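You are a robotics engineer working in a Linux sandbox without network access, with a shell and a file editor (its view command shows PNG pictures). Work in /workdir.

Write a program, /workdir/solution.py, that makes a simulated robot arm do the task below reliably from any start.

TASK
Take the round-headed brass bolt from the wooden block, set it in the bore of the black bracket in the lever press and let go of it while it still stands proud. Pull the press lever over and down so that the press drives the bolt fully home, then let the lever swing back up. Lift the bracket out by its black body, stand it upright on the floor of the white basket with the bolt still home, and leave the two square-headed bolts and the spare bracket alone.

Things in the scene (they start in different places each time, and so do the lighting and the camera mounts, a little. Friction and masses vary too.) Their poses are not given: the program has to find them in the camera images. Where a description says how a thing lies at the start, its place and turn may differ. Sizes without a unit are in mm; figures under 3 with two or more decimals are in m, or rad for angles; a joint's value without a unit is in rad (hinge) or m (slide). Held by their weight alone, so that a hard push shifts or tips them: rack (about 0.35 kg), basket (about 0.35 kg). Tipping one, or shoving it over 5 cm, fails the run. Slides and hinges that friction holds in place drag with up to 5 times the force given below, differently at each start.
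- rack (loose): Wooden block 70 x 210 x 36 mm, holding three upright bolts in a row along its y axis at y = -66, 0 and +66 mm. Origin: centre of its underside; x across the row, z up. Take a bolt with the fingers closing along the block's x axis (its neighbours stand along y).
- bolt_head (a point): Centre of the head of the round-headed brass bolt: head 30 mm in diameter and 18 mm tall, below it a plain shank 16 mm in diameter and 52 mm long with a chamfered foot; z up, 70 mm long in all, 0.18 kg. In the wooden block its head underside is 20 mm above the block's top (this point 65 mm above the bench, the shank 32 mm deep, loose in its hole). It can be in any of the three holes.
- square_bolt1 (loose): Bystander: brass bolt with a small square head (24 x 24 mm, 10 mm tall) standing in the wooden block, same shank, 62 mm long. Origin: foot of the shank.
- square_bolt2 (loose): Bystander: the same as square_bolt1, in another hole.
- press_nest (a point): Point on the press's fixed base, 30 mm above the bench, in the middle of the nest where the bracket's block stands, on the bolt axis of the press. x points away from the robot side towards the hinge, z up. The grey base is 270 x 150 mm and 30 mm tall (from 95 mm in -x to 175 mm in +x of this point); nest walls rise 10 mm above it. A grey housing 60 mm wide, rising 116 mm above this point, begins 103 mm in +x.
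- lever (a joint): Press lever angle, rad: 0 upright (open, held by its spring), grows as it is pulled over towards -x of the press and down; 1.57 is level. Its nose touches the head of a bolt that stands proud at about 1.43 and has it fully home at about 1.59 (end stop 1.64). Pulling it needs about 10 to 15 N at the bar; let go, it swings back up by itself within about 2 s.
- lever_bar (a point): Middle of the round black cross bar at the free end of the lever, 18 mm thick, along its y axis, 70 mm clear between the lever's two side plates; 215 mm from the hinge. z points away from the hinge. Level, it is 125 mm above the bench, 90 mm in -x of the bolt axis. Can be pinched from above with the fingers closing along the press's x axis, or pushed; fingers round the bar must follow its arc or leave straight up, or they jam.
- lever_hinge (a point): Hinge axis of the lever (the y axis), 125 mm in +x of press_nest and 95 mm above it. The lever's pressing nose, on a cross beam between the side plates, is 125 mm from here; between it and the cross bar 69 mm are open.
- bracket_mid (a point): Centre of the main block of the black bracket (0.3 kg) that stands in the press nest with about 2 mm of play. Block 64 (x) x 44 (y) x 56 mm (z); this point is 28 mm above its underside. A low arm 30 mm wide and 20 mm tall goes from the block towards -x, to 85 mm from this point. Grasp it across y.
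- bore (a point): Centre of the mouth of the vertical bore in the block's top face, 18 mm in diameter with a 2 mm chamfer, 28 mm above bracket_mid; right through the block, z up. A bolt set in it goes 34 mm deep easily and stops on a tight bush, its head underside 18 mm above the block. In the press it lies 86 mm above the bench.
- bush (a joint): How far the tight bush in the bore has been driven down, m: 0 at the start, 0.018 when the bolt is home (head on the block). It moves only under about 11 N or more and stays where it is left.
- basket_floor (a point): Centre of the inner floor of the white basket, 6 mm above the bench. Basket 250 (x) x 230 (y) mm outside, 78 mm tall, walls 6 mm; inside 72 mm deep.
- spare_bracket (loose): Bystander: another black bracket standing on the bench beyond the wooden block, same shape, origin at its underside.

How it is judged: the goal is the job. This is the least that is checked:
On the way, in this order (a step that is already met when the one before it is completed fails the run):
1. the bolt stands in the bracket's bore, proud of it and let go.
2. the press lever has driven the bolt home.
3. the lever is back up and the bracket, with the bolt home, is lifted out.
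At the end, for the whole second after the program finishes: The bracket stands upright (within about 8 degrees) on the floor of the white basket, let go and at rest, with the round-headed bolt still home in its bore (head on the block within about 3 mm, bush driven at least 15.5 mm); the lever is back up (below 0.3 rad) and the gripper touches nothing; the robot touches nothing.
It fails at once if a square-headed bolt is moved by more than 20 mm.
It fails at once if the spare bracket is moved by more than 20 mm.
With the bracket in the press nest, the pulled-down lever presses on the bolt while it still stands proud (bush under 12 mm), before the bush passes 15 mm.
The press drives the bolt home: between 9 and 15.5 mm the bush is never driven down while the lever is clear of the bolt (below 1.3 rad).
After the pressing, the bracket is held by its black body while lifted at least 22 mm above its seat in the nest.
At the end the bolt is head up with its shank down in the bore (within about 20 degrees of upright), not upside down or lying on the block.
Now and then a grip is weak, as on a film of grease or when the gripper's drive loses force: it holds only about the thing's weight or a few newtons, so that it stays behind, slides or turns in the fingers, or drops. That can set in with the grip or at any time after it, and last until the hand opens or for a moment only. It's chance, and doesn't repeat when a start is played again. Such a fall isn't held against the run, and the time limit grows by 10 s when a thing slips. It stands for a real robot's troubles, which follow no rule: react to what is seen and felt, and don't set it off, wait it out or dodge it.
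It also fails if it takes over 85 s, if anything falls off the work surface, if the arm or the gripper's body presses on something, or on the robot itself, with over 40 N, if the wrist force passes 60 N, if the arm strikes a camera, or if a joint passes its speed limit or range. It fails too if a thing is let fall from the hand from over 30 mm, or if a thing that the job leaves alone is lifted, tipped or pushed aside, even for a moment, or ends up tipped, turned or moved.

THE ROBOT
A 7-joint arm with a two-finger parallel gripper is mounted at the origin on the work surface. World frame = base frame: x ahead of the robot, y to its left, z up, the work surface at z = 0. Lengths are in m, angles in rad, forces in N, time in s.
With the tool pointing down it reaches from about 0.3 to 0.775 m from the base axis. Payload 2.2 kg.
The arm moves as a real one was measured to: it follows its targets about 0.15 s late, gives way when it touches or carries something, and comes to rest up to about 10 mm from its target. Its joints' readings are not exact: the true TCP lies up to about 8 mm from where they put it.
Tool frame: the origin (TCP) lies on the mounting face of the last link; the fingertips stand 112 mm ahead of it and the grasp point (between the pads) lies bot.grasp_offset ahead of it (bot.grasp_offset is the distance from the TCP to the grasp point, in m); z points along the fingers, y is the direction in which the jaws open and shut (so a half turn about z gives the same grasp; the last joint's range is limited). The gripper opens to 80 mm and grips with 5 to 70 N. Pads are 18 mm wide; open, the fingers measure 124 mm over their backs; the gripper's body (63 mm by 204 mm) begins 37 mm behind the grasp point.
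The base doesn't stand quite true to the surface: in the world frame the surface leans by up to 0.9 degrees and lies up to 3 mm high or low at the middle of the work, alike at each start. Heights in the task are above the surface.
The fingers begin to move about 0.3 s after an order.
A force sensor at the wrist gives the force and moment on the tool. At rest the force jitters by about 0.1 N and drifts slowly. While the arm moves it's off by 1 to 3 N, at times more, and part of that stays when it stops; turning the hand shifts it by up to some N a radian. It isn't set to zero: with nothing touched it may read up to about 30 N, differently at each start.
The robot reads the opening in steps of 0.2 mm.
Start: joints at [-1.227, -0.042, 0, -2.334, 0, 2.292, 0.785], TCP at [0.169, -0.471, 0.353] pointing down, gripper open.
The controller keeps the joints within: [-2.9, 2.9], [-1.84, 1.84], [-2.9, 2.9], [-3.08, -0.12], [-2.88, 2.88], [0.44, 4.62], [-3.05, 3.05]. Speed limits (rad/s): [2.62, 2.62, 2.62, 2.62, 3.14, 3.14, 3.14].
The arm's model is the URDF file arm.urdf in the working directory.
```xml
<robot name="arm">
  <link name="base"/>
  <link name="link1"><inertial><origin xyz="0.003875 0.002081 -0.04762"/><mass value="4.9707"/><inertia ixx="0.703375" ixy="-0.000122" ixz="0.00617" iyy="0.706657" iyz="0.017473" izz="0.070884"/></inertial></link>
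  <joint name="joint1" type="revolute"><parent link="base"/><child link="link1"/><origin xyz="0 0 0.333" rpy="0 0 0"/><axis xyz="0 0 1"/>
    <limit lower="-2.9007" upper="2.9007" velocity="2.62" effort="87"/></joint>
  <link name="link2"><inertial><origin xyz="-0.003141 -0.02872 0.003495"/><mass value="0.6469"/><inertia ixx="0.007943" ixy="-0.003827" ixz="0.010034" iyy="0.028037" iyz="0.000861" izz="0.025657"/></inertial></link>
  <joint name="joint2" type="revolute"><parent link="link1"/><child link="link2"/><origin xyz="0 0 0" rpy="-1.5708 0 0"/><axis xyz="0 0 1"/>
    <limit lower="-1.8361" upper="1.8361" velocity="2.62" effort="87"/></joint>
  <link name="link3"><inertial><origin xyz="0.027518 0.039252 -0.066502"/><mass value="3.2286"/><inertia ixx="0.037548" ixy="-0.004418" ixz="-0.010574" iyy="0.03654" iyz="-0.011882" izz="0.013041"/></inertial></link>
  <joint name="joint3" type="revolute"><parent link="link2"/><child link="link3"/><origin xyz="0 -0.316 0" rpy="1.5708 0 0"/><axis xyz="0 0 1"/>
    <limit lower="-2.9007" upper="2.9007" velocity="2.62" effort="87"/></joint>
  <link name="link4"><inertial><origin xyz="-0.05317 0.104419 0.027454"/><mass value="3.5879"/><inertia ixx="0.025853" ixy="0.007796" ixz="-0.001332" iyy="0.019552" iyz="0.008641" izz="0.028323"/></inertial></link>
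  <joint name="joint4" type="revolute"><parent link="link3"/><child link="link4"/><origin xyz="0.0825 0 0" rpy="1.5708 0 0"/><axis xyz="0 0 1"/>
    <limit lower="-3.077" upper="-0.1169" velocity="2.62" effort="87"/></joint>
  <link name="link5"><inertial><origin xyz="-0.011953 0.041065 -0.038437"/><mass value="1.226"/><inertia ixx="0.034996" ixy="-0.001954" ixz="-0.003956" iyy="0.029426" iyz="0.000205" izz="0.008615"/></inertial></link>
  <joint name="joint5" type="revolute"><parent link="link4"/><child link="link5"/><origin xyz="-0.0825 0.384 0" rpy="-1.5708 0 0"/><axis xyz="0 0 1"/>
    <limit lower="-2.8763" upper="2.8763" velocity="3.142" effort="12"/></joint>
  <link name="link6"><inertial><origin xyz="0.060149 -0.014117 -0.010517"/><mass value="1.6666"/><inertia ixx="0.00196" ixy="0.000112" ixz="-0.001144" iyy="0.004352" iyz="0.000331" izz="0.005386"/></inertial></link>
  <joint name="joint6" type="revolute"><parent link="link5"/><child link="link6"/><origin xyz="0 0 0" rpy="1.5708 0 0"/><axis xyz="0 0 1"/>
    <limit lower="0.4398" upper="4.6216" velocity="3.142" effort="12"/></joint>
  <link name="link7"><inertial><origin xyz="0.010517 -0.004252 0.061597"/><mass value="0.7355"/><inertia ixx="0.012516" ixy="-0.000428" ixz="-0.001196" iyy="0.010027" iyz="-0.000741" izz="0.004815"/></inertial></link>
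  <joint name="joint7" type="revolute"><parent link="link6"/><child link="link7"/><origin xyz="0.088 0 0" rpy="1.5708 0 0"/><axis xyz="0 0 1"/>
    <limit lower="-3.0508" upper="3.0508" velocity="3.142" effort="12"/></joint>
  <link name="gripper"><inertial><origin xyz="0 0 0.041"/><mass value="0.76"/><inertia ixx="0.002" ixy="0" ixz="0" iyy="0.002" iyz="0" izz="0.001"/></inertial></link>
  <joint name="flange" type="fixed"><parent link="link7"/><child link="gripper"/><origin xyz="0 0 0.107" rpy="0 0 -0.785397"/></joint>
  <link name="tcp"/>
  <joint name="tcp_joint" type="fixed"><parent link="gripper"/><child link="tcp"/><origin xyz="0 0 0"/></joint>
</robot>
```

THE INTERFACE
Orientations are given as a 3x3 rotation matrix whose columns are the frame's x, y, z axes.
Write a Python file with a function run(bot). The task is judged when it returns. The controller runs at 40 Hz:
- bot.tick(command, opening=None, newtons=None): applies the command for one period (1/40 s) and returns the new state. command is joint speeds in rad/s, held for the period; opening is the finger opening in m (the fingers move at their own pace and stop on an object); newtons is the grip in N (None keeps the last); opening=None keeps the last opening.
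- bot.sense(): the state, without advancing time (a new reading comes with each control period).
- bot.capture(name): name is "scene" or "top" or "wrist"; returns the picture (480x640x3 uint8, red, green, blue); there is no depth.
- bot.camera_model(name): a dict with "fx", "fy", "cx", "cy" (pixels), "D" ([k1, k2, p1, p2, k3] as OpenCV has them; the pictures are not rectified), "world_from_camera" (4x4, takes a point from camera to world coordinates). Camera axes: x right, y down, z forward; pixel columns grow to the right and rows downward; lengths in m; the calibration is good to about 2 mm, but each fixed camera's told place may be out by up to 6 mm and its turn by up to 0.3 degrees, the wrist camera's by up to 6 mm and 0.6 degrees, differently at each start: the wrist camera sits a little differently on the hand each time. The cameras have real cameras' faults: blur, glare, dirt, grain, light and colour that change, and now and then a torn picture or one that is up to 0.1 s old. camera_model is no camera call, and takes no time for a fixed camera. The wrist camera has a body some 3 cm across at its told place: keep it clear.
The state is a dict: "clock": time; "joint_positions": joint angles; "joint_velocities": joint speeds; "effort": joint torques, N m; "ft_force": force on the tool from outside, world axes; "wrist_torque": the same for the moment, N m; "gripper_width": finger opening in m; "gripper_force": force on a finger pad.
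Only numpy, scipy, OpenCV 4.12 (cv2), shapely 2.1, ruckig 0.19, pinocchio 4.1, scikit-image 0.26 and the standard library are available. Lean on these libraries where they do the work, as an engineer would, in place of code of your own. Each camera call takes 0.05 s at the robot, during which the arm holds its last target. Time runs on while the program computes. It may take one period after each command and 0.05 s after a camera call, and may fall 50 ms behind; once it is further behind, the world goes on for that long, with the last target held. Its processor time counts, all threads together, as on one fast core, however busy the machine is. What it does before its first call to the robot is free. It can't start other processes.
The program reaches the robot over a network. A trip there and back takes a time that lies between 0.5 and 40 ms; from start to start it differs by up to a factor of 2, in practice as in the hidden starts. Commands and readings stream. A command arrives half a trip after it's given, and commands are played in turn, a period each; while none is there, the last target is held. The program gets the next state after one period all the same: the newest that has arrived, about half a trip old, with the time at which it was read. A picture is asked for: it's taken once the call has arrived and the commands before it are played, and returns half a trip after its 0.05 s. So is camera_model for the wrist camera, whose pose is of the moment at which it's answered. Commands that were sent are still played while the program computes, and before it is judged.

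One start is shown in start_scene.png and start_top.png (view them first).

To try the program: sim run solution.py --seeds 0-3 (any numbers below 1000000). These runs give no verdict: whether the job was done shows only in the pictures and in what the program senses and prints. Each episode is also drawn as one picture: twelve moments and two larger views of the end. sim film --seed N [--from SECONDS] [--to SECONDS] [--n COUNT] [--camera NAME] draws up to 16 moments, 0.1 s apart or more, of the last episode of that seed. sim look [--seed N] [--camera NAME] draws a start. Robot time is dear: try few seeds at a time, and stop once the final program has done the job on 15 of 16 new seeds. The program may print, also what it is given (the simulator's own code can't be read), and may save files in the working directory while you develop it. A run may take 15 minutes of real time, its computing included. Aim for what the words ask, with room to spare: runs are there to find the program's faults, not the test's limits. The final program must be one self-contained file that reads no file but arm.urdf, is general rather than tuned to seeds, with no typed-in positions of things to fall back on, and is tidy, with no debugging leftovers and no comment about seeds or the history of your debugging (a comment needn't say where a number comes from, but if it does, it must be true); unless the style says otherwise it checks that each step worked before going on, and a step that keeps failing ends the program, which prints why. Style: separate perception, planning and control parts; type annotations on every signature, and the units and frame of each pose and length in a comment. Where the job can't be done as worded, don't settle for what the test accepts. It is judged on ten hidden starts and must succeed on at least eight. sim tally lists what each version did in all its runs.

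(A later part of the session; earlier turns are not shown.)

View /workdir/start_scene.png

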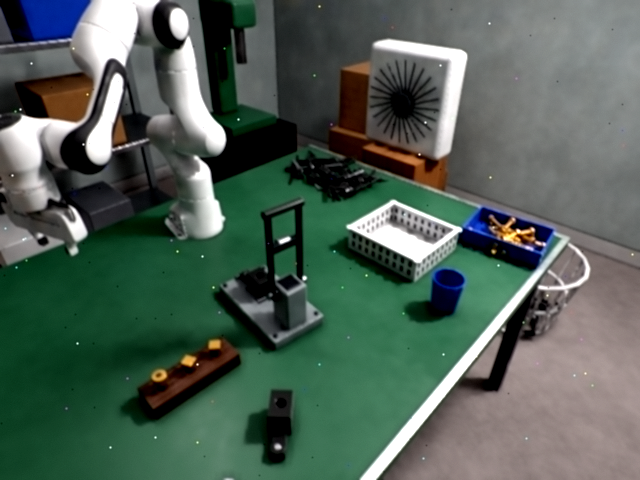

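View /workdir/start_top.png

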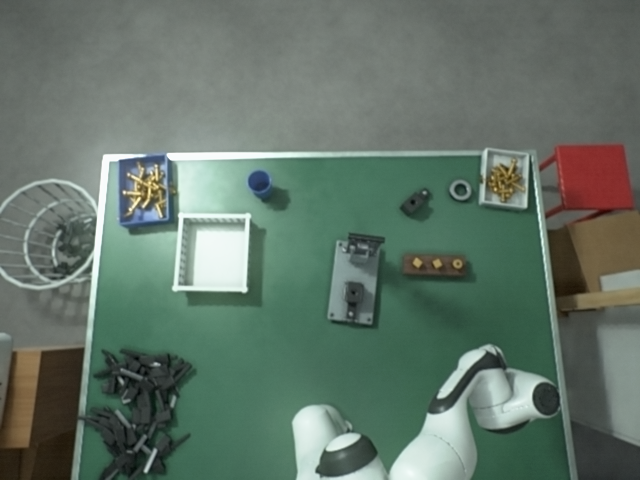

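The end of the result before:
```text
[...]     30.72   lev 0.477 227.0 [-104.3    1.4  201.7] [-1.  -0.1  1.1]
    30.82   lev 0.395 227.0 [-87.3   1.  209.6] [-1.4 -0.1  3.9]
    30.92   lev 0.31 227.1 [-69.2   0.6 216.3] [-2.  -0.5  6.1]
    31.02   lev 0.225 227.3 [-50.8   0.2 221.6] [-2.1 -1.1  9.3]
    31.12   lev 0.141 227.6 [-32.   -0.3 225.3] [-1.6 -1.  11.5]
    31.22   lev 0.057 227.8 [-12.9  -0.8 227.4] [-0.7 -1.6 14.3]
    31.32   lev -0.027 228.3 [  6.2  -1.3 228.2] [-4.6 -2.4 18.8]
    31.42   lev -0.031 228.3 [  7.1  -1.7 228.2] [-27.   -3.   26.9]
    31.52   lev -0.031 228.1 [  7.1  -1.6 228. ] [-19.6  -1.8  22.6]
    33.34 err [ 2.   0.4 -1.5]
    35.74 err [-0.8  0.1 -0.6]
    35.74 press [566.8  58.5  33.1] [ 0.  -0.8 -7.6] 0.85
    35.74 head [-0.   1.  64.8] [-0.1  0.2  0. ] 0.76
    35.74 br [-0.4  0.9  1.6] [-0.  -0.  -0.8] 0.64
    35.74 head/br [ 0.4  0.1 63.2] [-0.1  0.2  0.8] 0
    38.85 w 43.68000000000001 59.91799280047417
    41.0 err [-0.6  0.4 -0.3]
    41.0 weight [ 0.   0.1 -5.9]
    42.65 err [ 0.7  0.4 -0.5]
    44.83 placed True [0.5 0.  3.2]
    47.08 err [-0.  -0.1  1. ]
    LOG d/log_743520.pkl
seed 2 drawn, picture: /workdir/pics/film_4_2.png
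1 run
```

```bash
cd /workdir; sim film --seed 2 --from 22 --to 33 --n 16; cat > t.py <<'E'
exec(open('dev.py').read())
d=load(sys.argv[1]); tile([cv2.putText((255*(p[1][100:420,120:480,::-1]/255)**.7).astype(np.uint8),'%d %.1f'%(i,p[2]['clock']),(5,20),0,.6,(0,255,255),2) for i,p in enumerate(d['w'])],5)
E
cp t.py sheet.py; python sheet.py 743520
```

View /workdir/m.png

```text
picture: /workdir/pics/part_0_2.png
```

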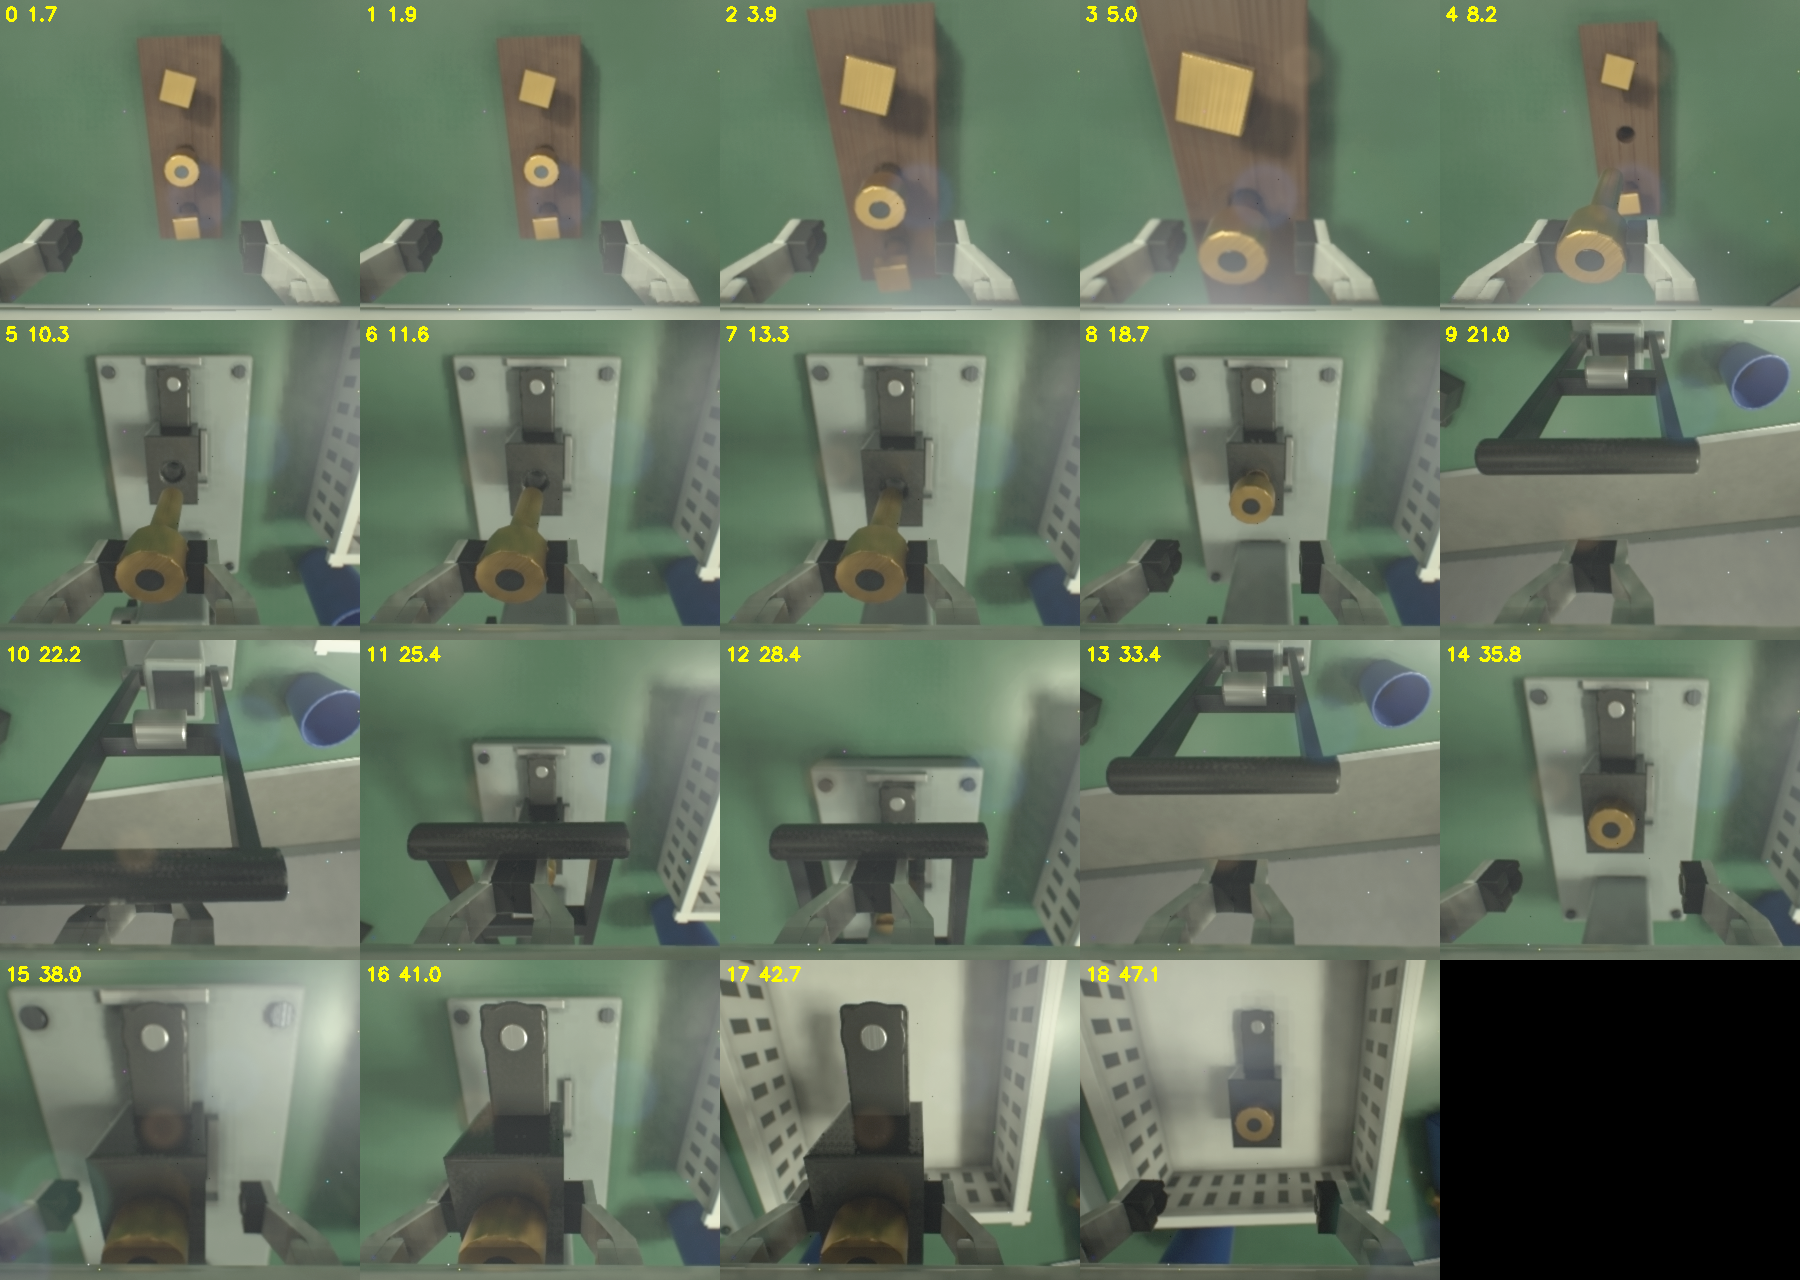

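View /workdir/pics/part_0_2.png

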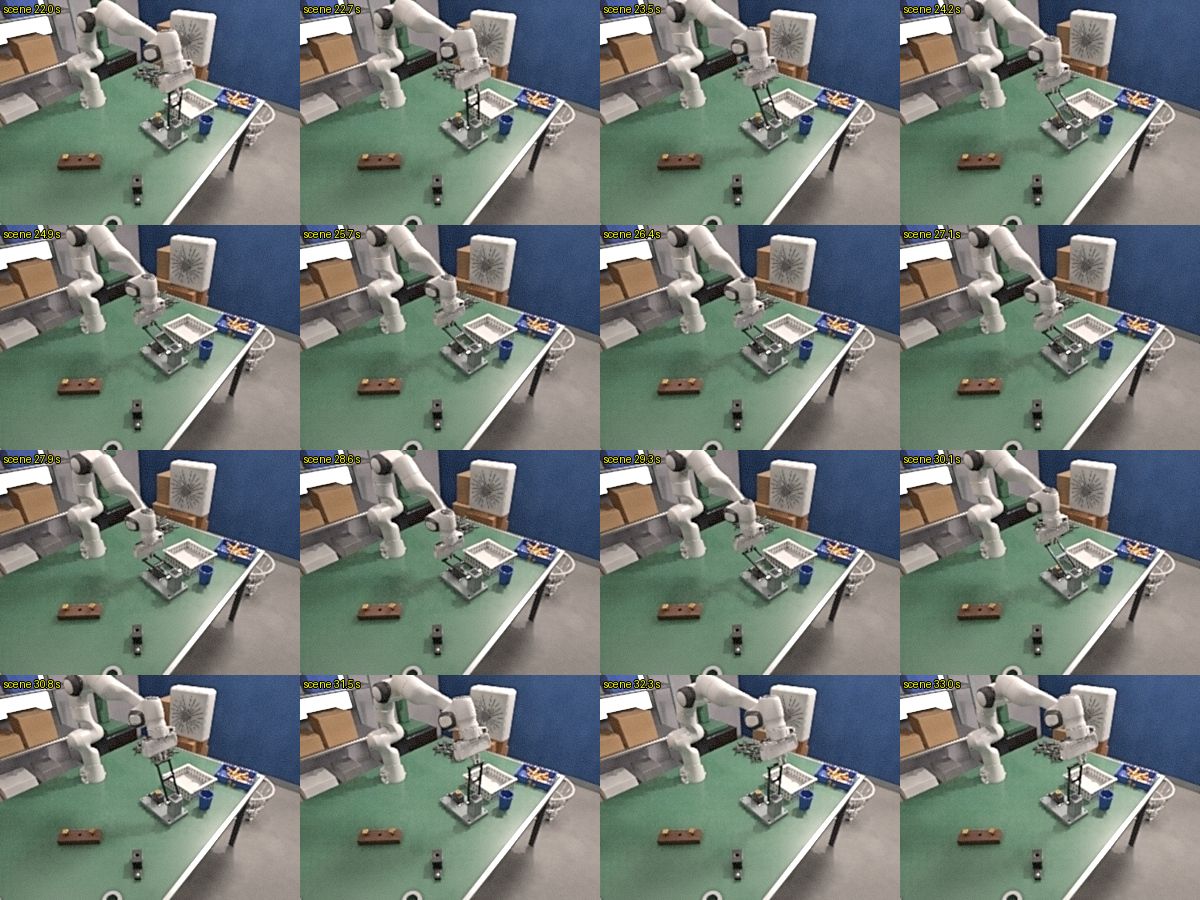

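```bash
cd /workdir; cat > t.py <<'E'
exec(open('dev.py').read())
d=load('743520')
mount=find_mount(View(prep(d['w'][0][1]),d['model'],d['mount']),.08).pose
def V(i): h=KIN.pose(d['w'][i][2]['joint_positions']); return View(prep(d['w'][i][1]),d['model'],h@mount),h,hand_solids(h,d['w'][i][2]['gripper_width'])
ims=[]
for i in (4,6):
    v,h,so=V(i); b=find_held_bolt(v,h,so).pose; E=apply(b,bolt_edges(v,b)); ims.append(draw(v,[E[v.unhidden(E,so,2)]],(220,260,340,400),6))
press=pose_at(.5673,.0582,.033,np.radians(-7.7),np.radians(-.6))
v,h,so=V(14); b=find_head(v,press@pose_at(z=.074),(.004,.004,.014),so).pose; ims.append(draw(v,[apply(b,head_edges())],(240,220,330,325),8))
bar=press@pose_at(.125,0,.31)
def lever_edges(v,bar):
    F=pose_at(roll=np.pi/2); eye=apply(np.linalg.inv(bar@F),v.camera[:3,3])
    return np.concatenate([apply(F,flank_edges(eye,.009,.055,-.055,10))]+[line((x,y,-.02),(x,y,-.19),10) for y in (-.035,.035,-.043,.043) for x in (-.01,.01)])
for i in (9,13):
    v,h,so=V(i); ims.append(draw(v,[apply(bar,lever_edges(v,bar))],(170,60,440,300),2.7))
v,h,so=V(16);br=h@np.linalg.inv(hand_at([0,0,.046],np.pi)); ims.append(draw(v,[apply(br,block_edges()),apply(br,rectangle(-.085,-.032,.015,.02,.01)),apply(br@pose_at(z=.065),head_edges())],(170,110,400,420),2.7))
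tile(ims,3)
E
python t.py
```

View /workdir/m.png

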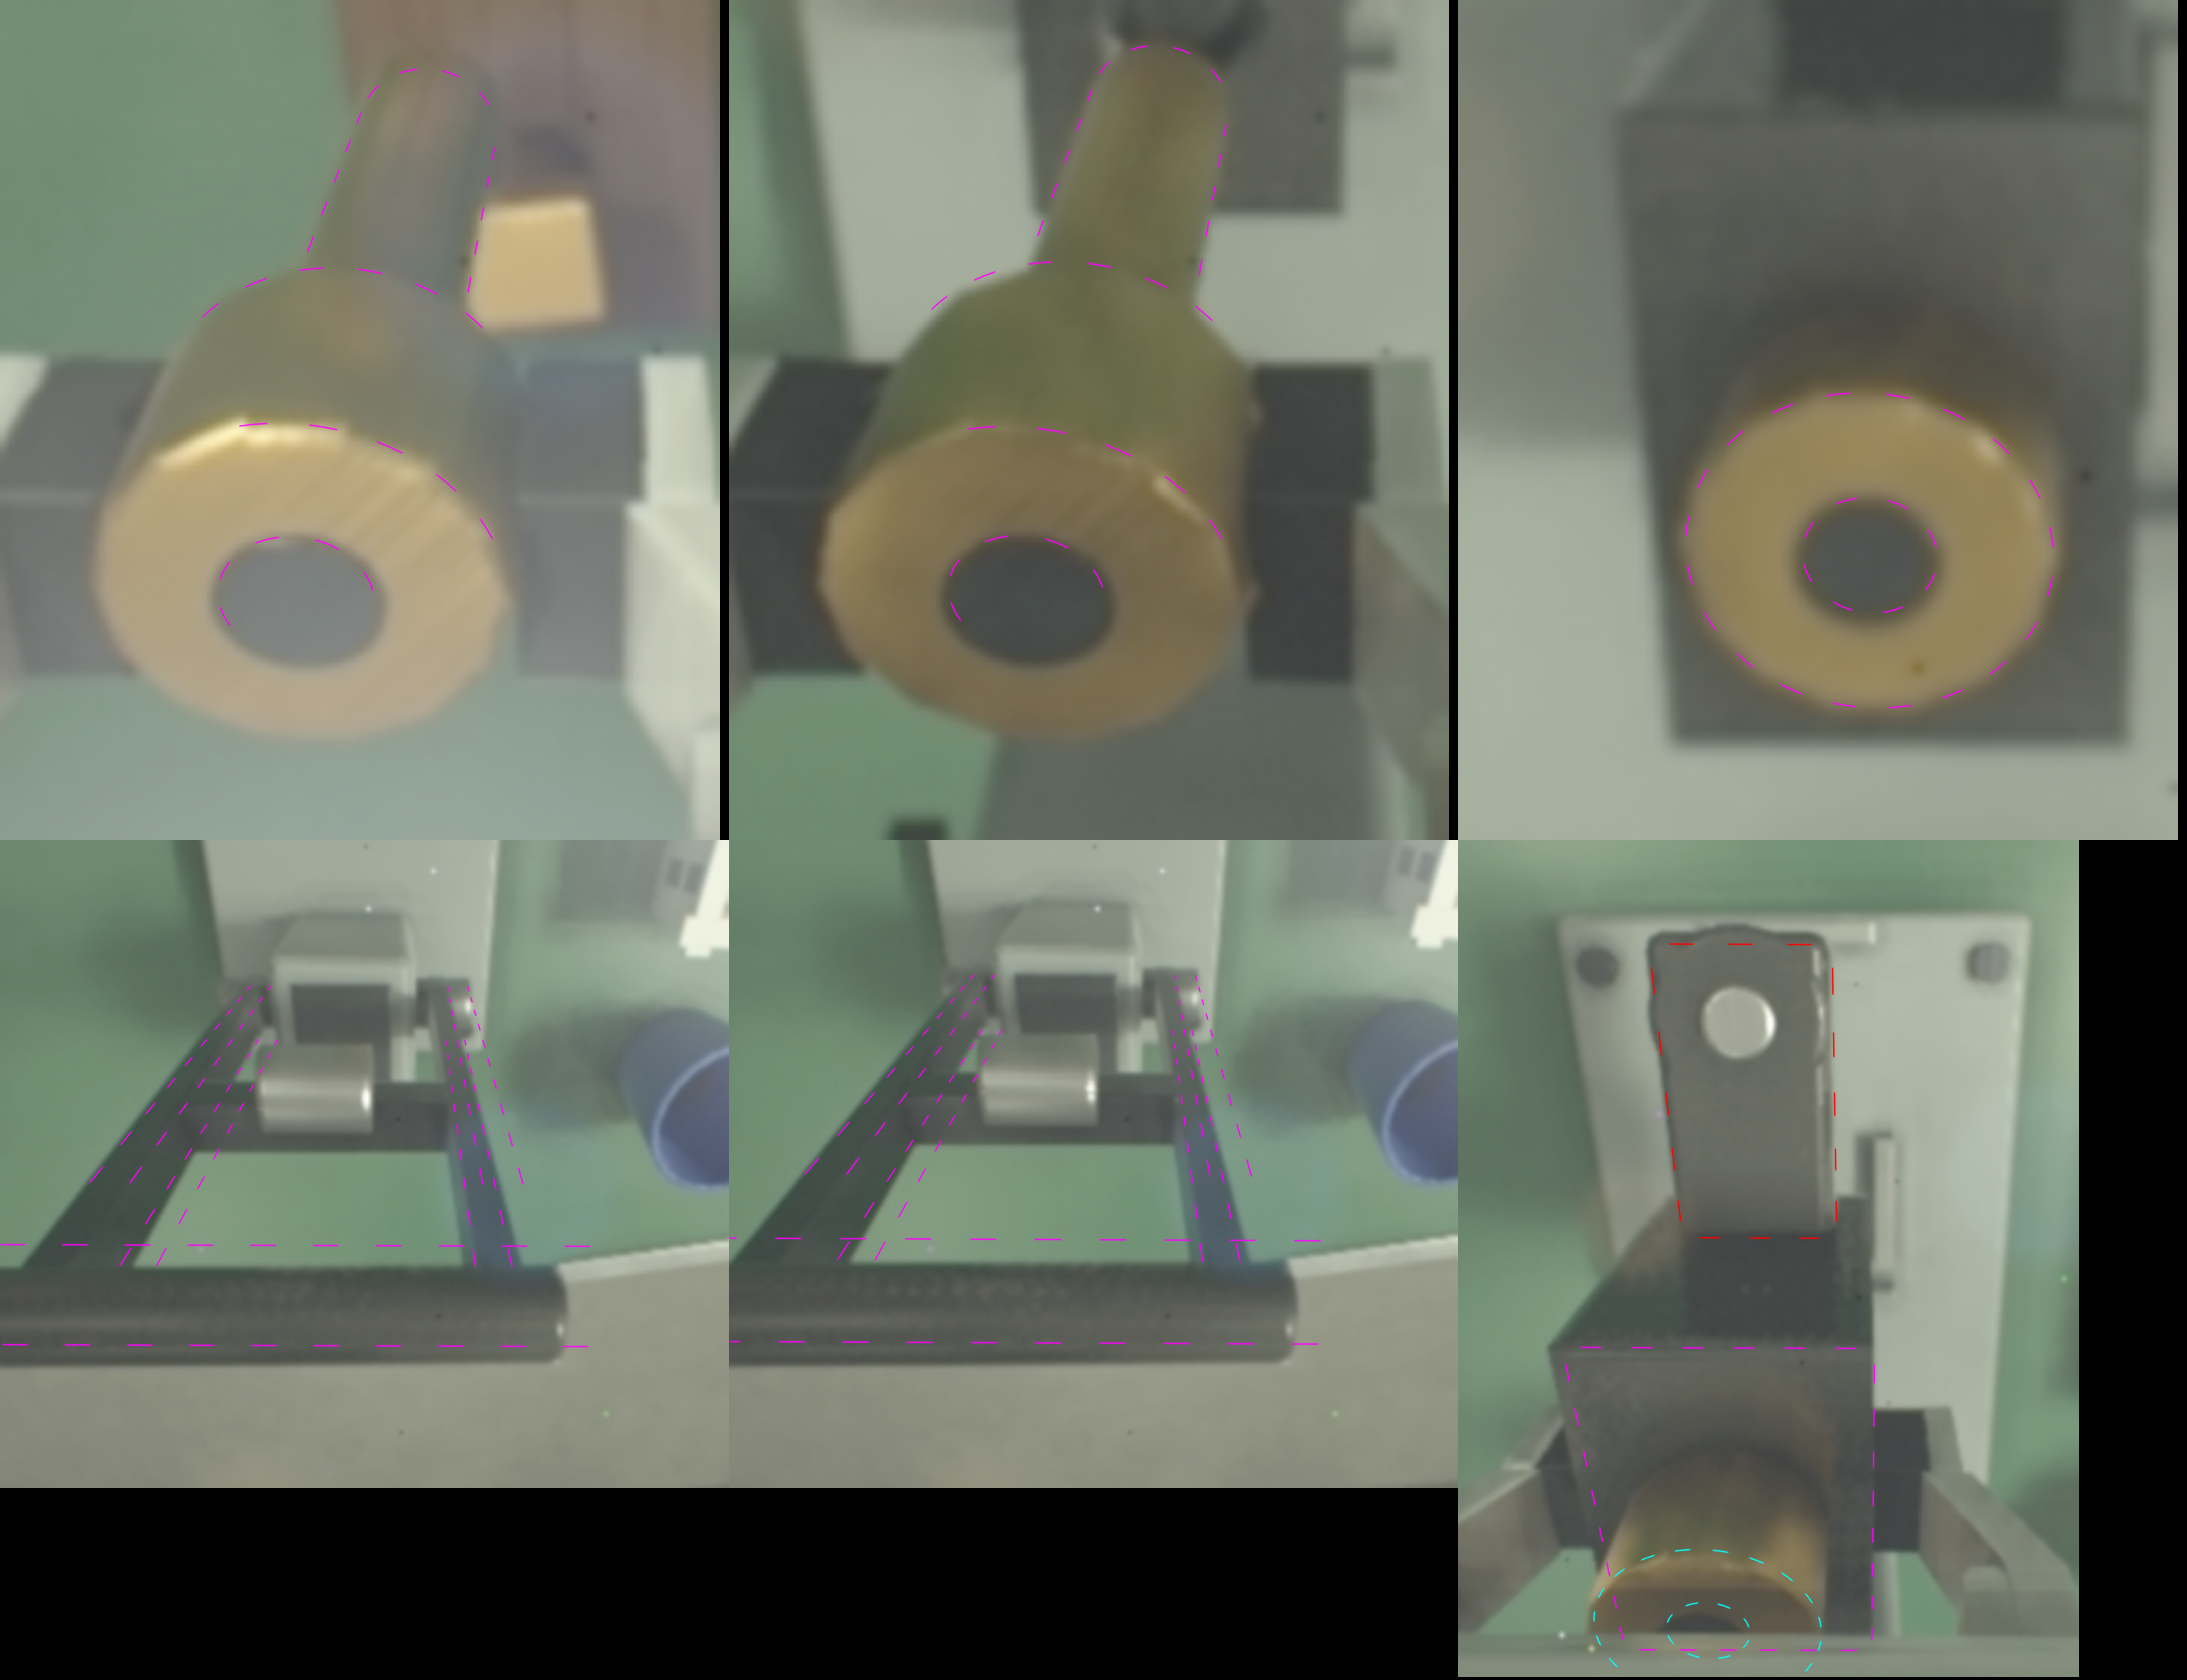

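```bash
cd /workdir; cat > t.py <<'E'
exec(open('dev.py').read())
from scipy.optimize import least_squares
d=load('743520')
mount=find_mount(View(prep(d['w'][0][1]),d['model'],d['mount']),.08).pose
def V(i): h=KIN.pose(d['w'][i][2]['joint_positions']); return View(prep(d['w'][i][1]),d['model'],h@mount),h
press=pose_at(.5673,.0582,.033,np.radians(-7.7),np.radians(-.6))
bar=press@pose_at(.125,0,.31)
def lever_edges(v,bar,hx,yo,L):
    F=pose_at(roll=np.pi/2); eye=apply(np.linalg.inv(bar@F),v.camera[:3,3])
    return np.concatenate([apply(F,flank_edges(eye,.009,.05,-.05,10))]+[line((x,s*y,-.025),(x,s*y,z),6) for x,y,z in ((-hx,yo,-.16),(hx,.035,-.075)) for s in (1,-1)]+[line((-.006,s*L,.005),(-.002,s*L,.008),1) for s in (1,-1)])
R=[]
for hx in (.008,.009,.01,.011,.012,.013):
  for yo in (.039,.04,.041,.042,.043):
    r=[fit_edges(V(i)[0],lever_edges(V(i)[0],bar,hx,yo,.055),bar,(.012,.012,.012,.015,.015,.02)) for i in (9,13)]
    R.append((np.mean([f.support for f in r]),hx,yo,(np.linalg.inv(bar)@r[0].pose)[:3,3]*1000,r[0].pose))
R.sort(key=lambda r:-r[0])
for r in R[:6]: print(r[:4])
v=V(9)[0]; ims=[draw(v,[apply(R[0][4],lever_edges(v,bar,*R[0][1:3],.055))],(130,100,440,300),3)]
# head radii at known depth, and the pin on the bracket's arm
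for i,z in ((8,.083),(14,.065)):
    v,h=V(i); p=find_press(v,press,.005,[]).pose; b=find_head(v,p@pose_at(z=z),(.004,.004,0),[]).pose
    for r in (.015,.0055):
        E=apply(b,circle(r,.009)); px=v.project(E); o,n,c=edge_profiles(v,px,3,.25); u=px[:,2]+n*o[c.argmax(1)][:,None]; c0=v.project(apply(b,[0,0,.009]))
        print(r,np.mean(np.linalg.norm(u-c0,axis=1)/np.linalg.norm(px[:,2]-c0,axis=1))*r*1000)
for i in (8,14,15):
    v,h=V(i); p=find_press(v,press,.005,[]).pose; br=find_nested_bracket(v,p,[]).pose
    for r in (.005,.0055,.006,.0065):
        f=fit_edges(v,circle(r,0,12),br@pose_at(-.07,0,.022),(.008,.002,.01,0,0,0)); print(i,r,(np.linalg.inv(br)@f.pose)[:3,3]*1000,f.support)
tile(ims,1)
E
python t.py
```

View /workdir/m.png

```text
(np.float64(0.6107486540087912), 0.012, 0.043, array([ 3.71, -1.99,  1.27]))
(np.float64(0.6033964948394022), 0.013, 0.043, array([ 3.99, -1.61,  0.93]))
(np.float64(0.5929981080974245), 0.011, 0.039, array([ 3.92, -9.19,  1.13]))
(np.float64(0.5897994818664943), 0.011, 0.043, array([ 2.89, -2.38,  2.27]))
(np.float64(0.5766933277504517), 0.013, 0.042, array([ 3.6 , -1.95,  1.41]))
(np.float64(0.5706657890427318), 0.012, 0.042, array([ 3.53, -2.81,  1.49]))
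0.015 14.972871587632012
0.0055 6.120418128964823
0.015 15.153654384543971
0.0055 6.129754022390536
8 0.005 [-72.3   -0.64  36.25] 0.46789470222546
8 0.0055 [-71.96  -1.1   31.43] 0.8573161621561806
8 0.006 [-71.3   -2.01  22.29] 0.9038922133917767
8 0.0065 [-70.98  -2.44  16.41] 0.6125142884735668
14 0.005 [-72.24   0.91  33.61] 0.49520345867569754
14 0.0055 [-71.86   0.77  28.86] 0.820147325666047
14 0.006 [-71.16  -0.04  19.7 ] 0.9160317615029667
14 0.0065 [-70.57  -0.87  11.19] 0.7093283909552476
15 0.005 [-72.52   3.1   33.3 ] 0.765055212106171
15 0.0055 [-71.69   1.57  25.35] 0.8653041971537547
15 0.006 [-70.83   0.12  17.44] 0.8320631750857181
15 0.0065 [-69.99  -1.33   9.8 ] 0.8023150479831026
```

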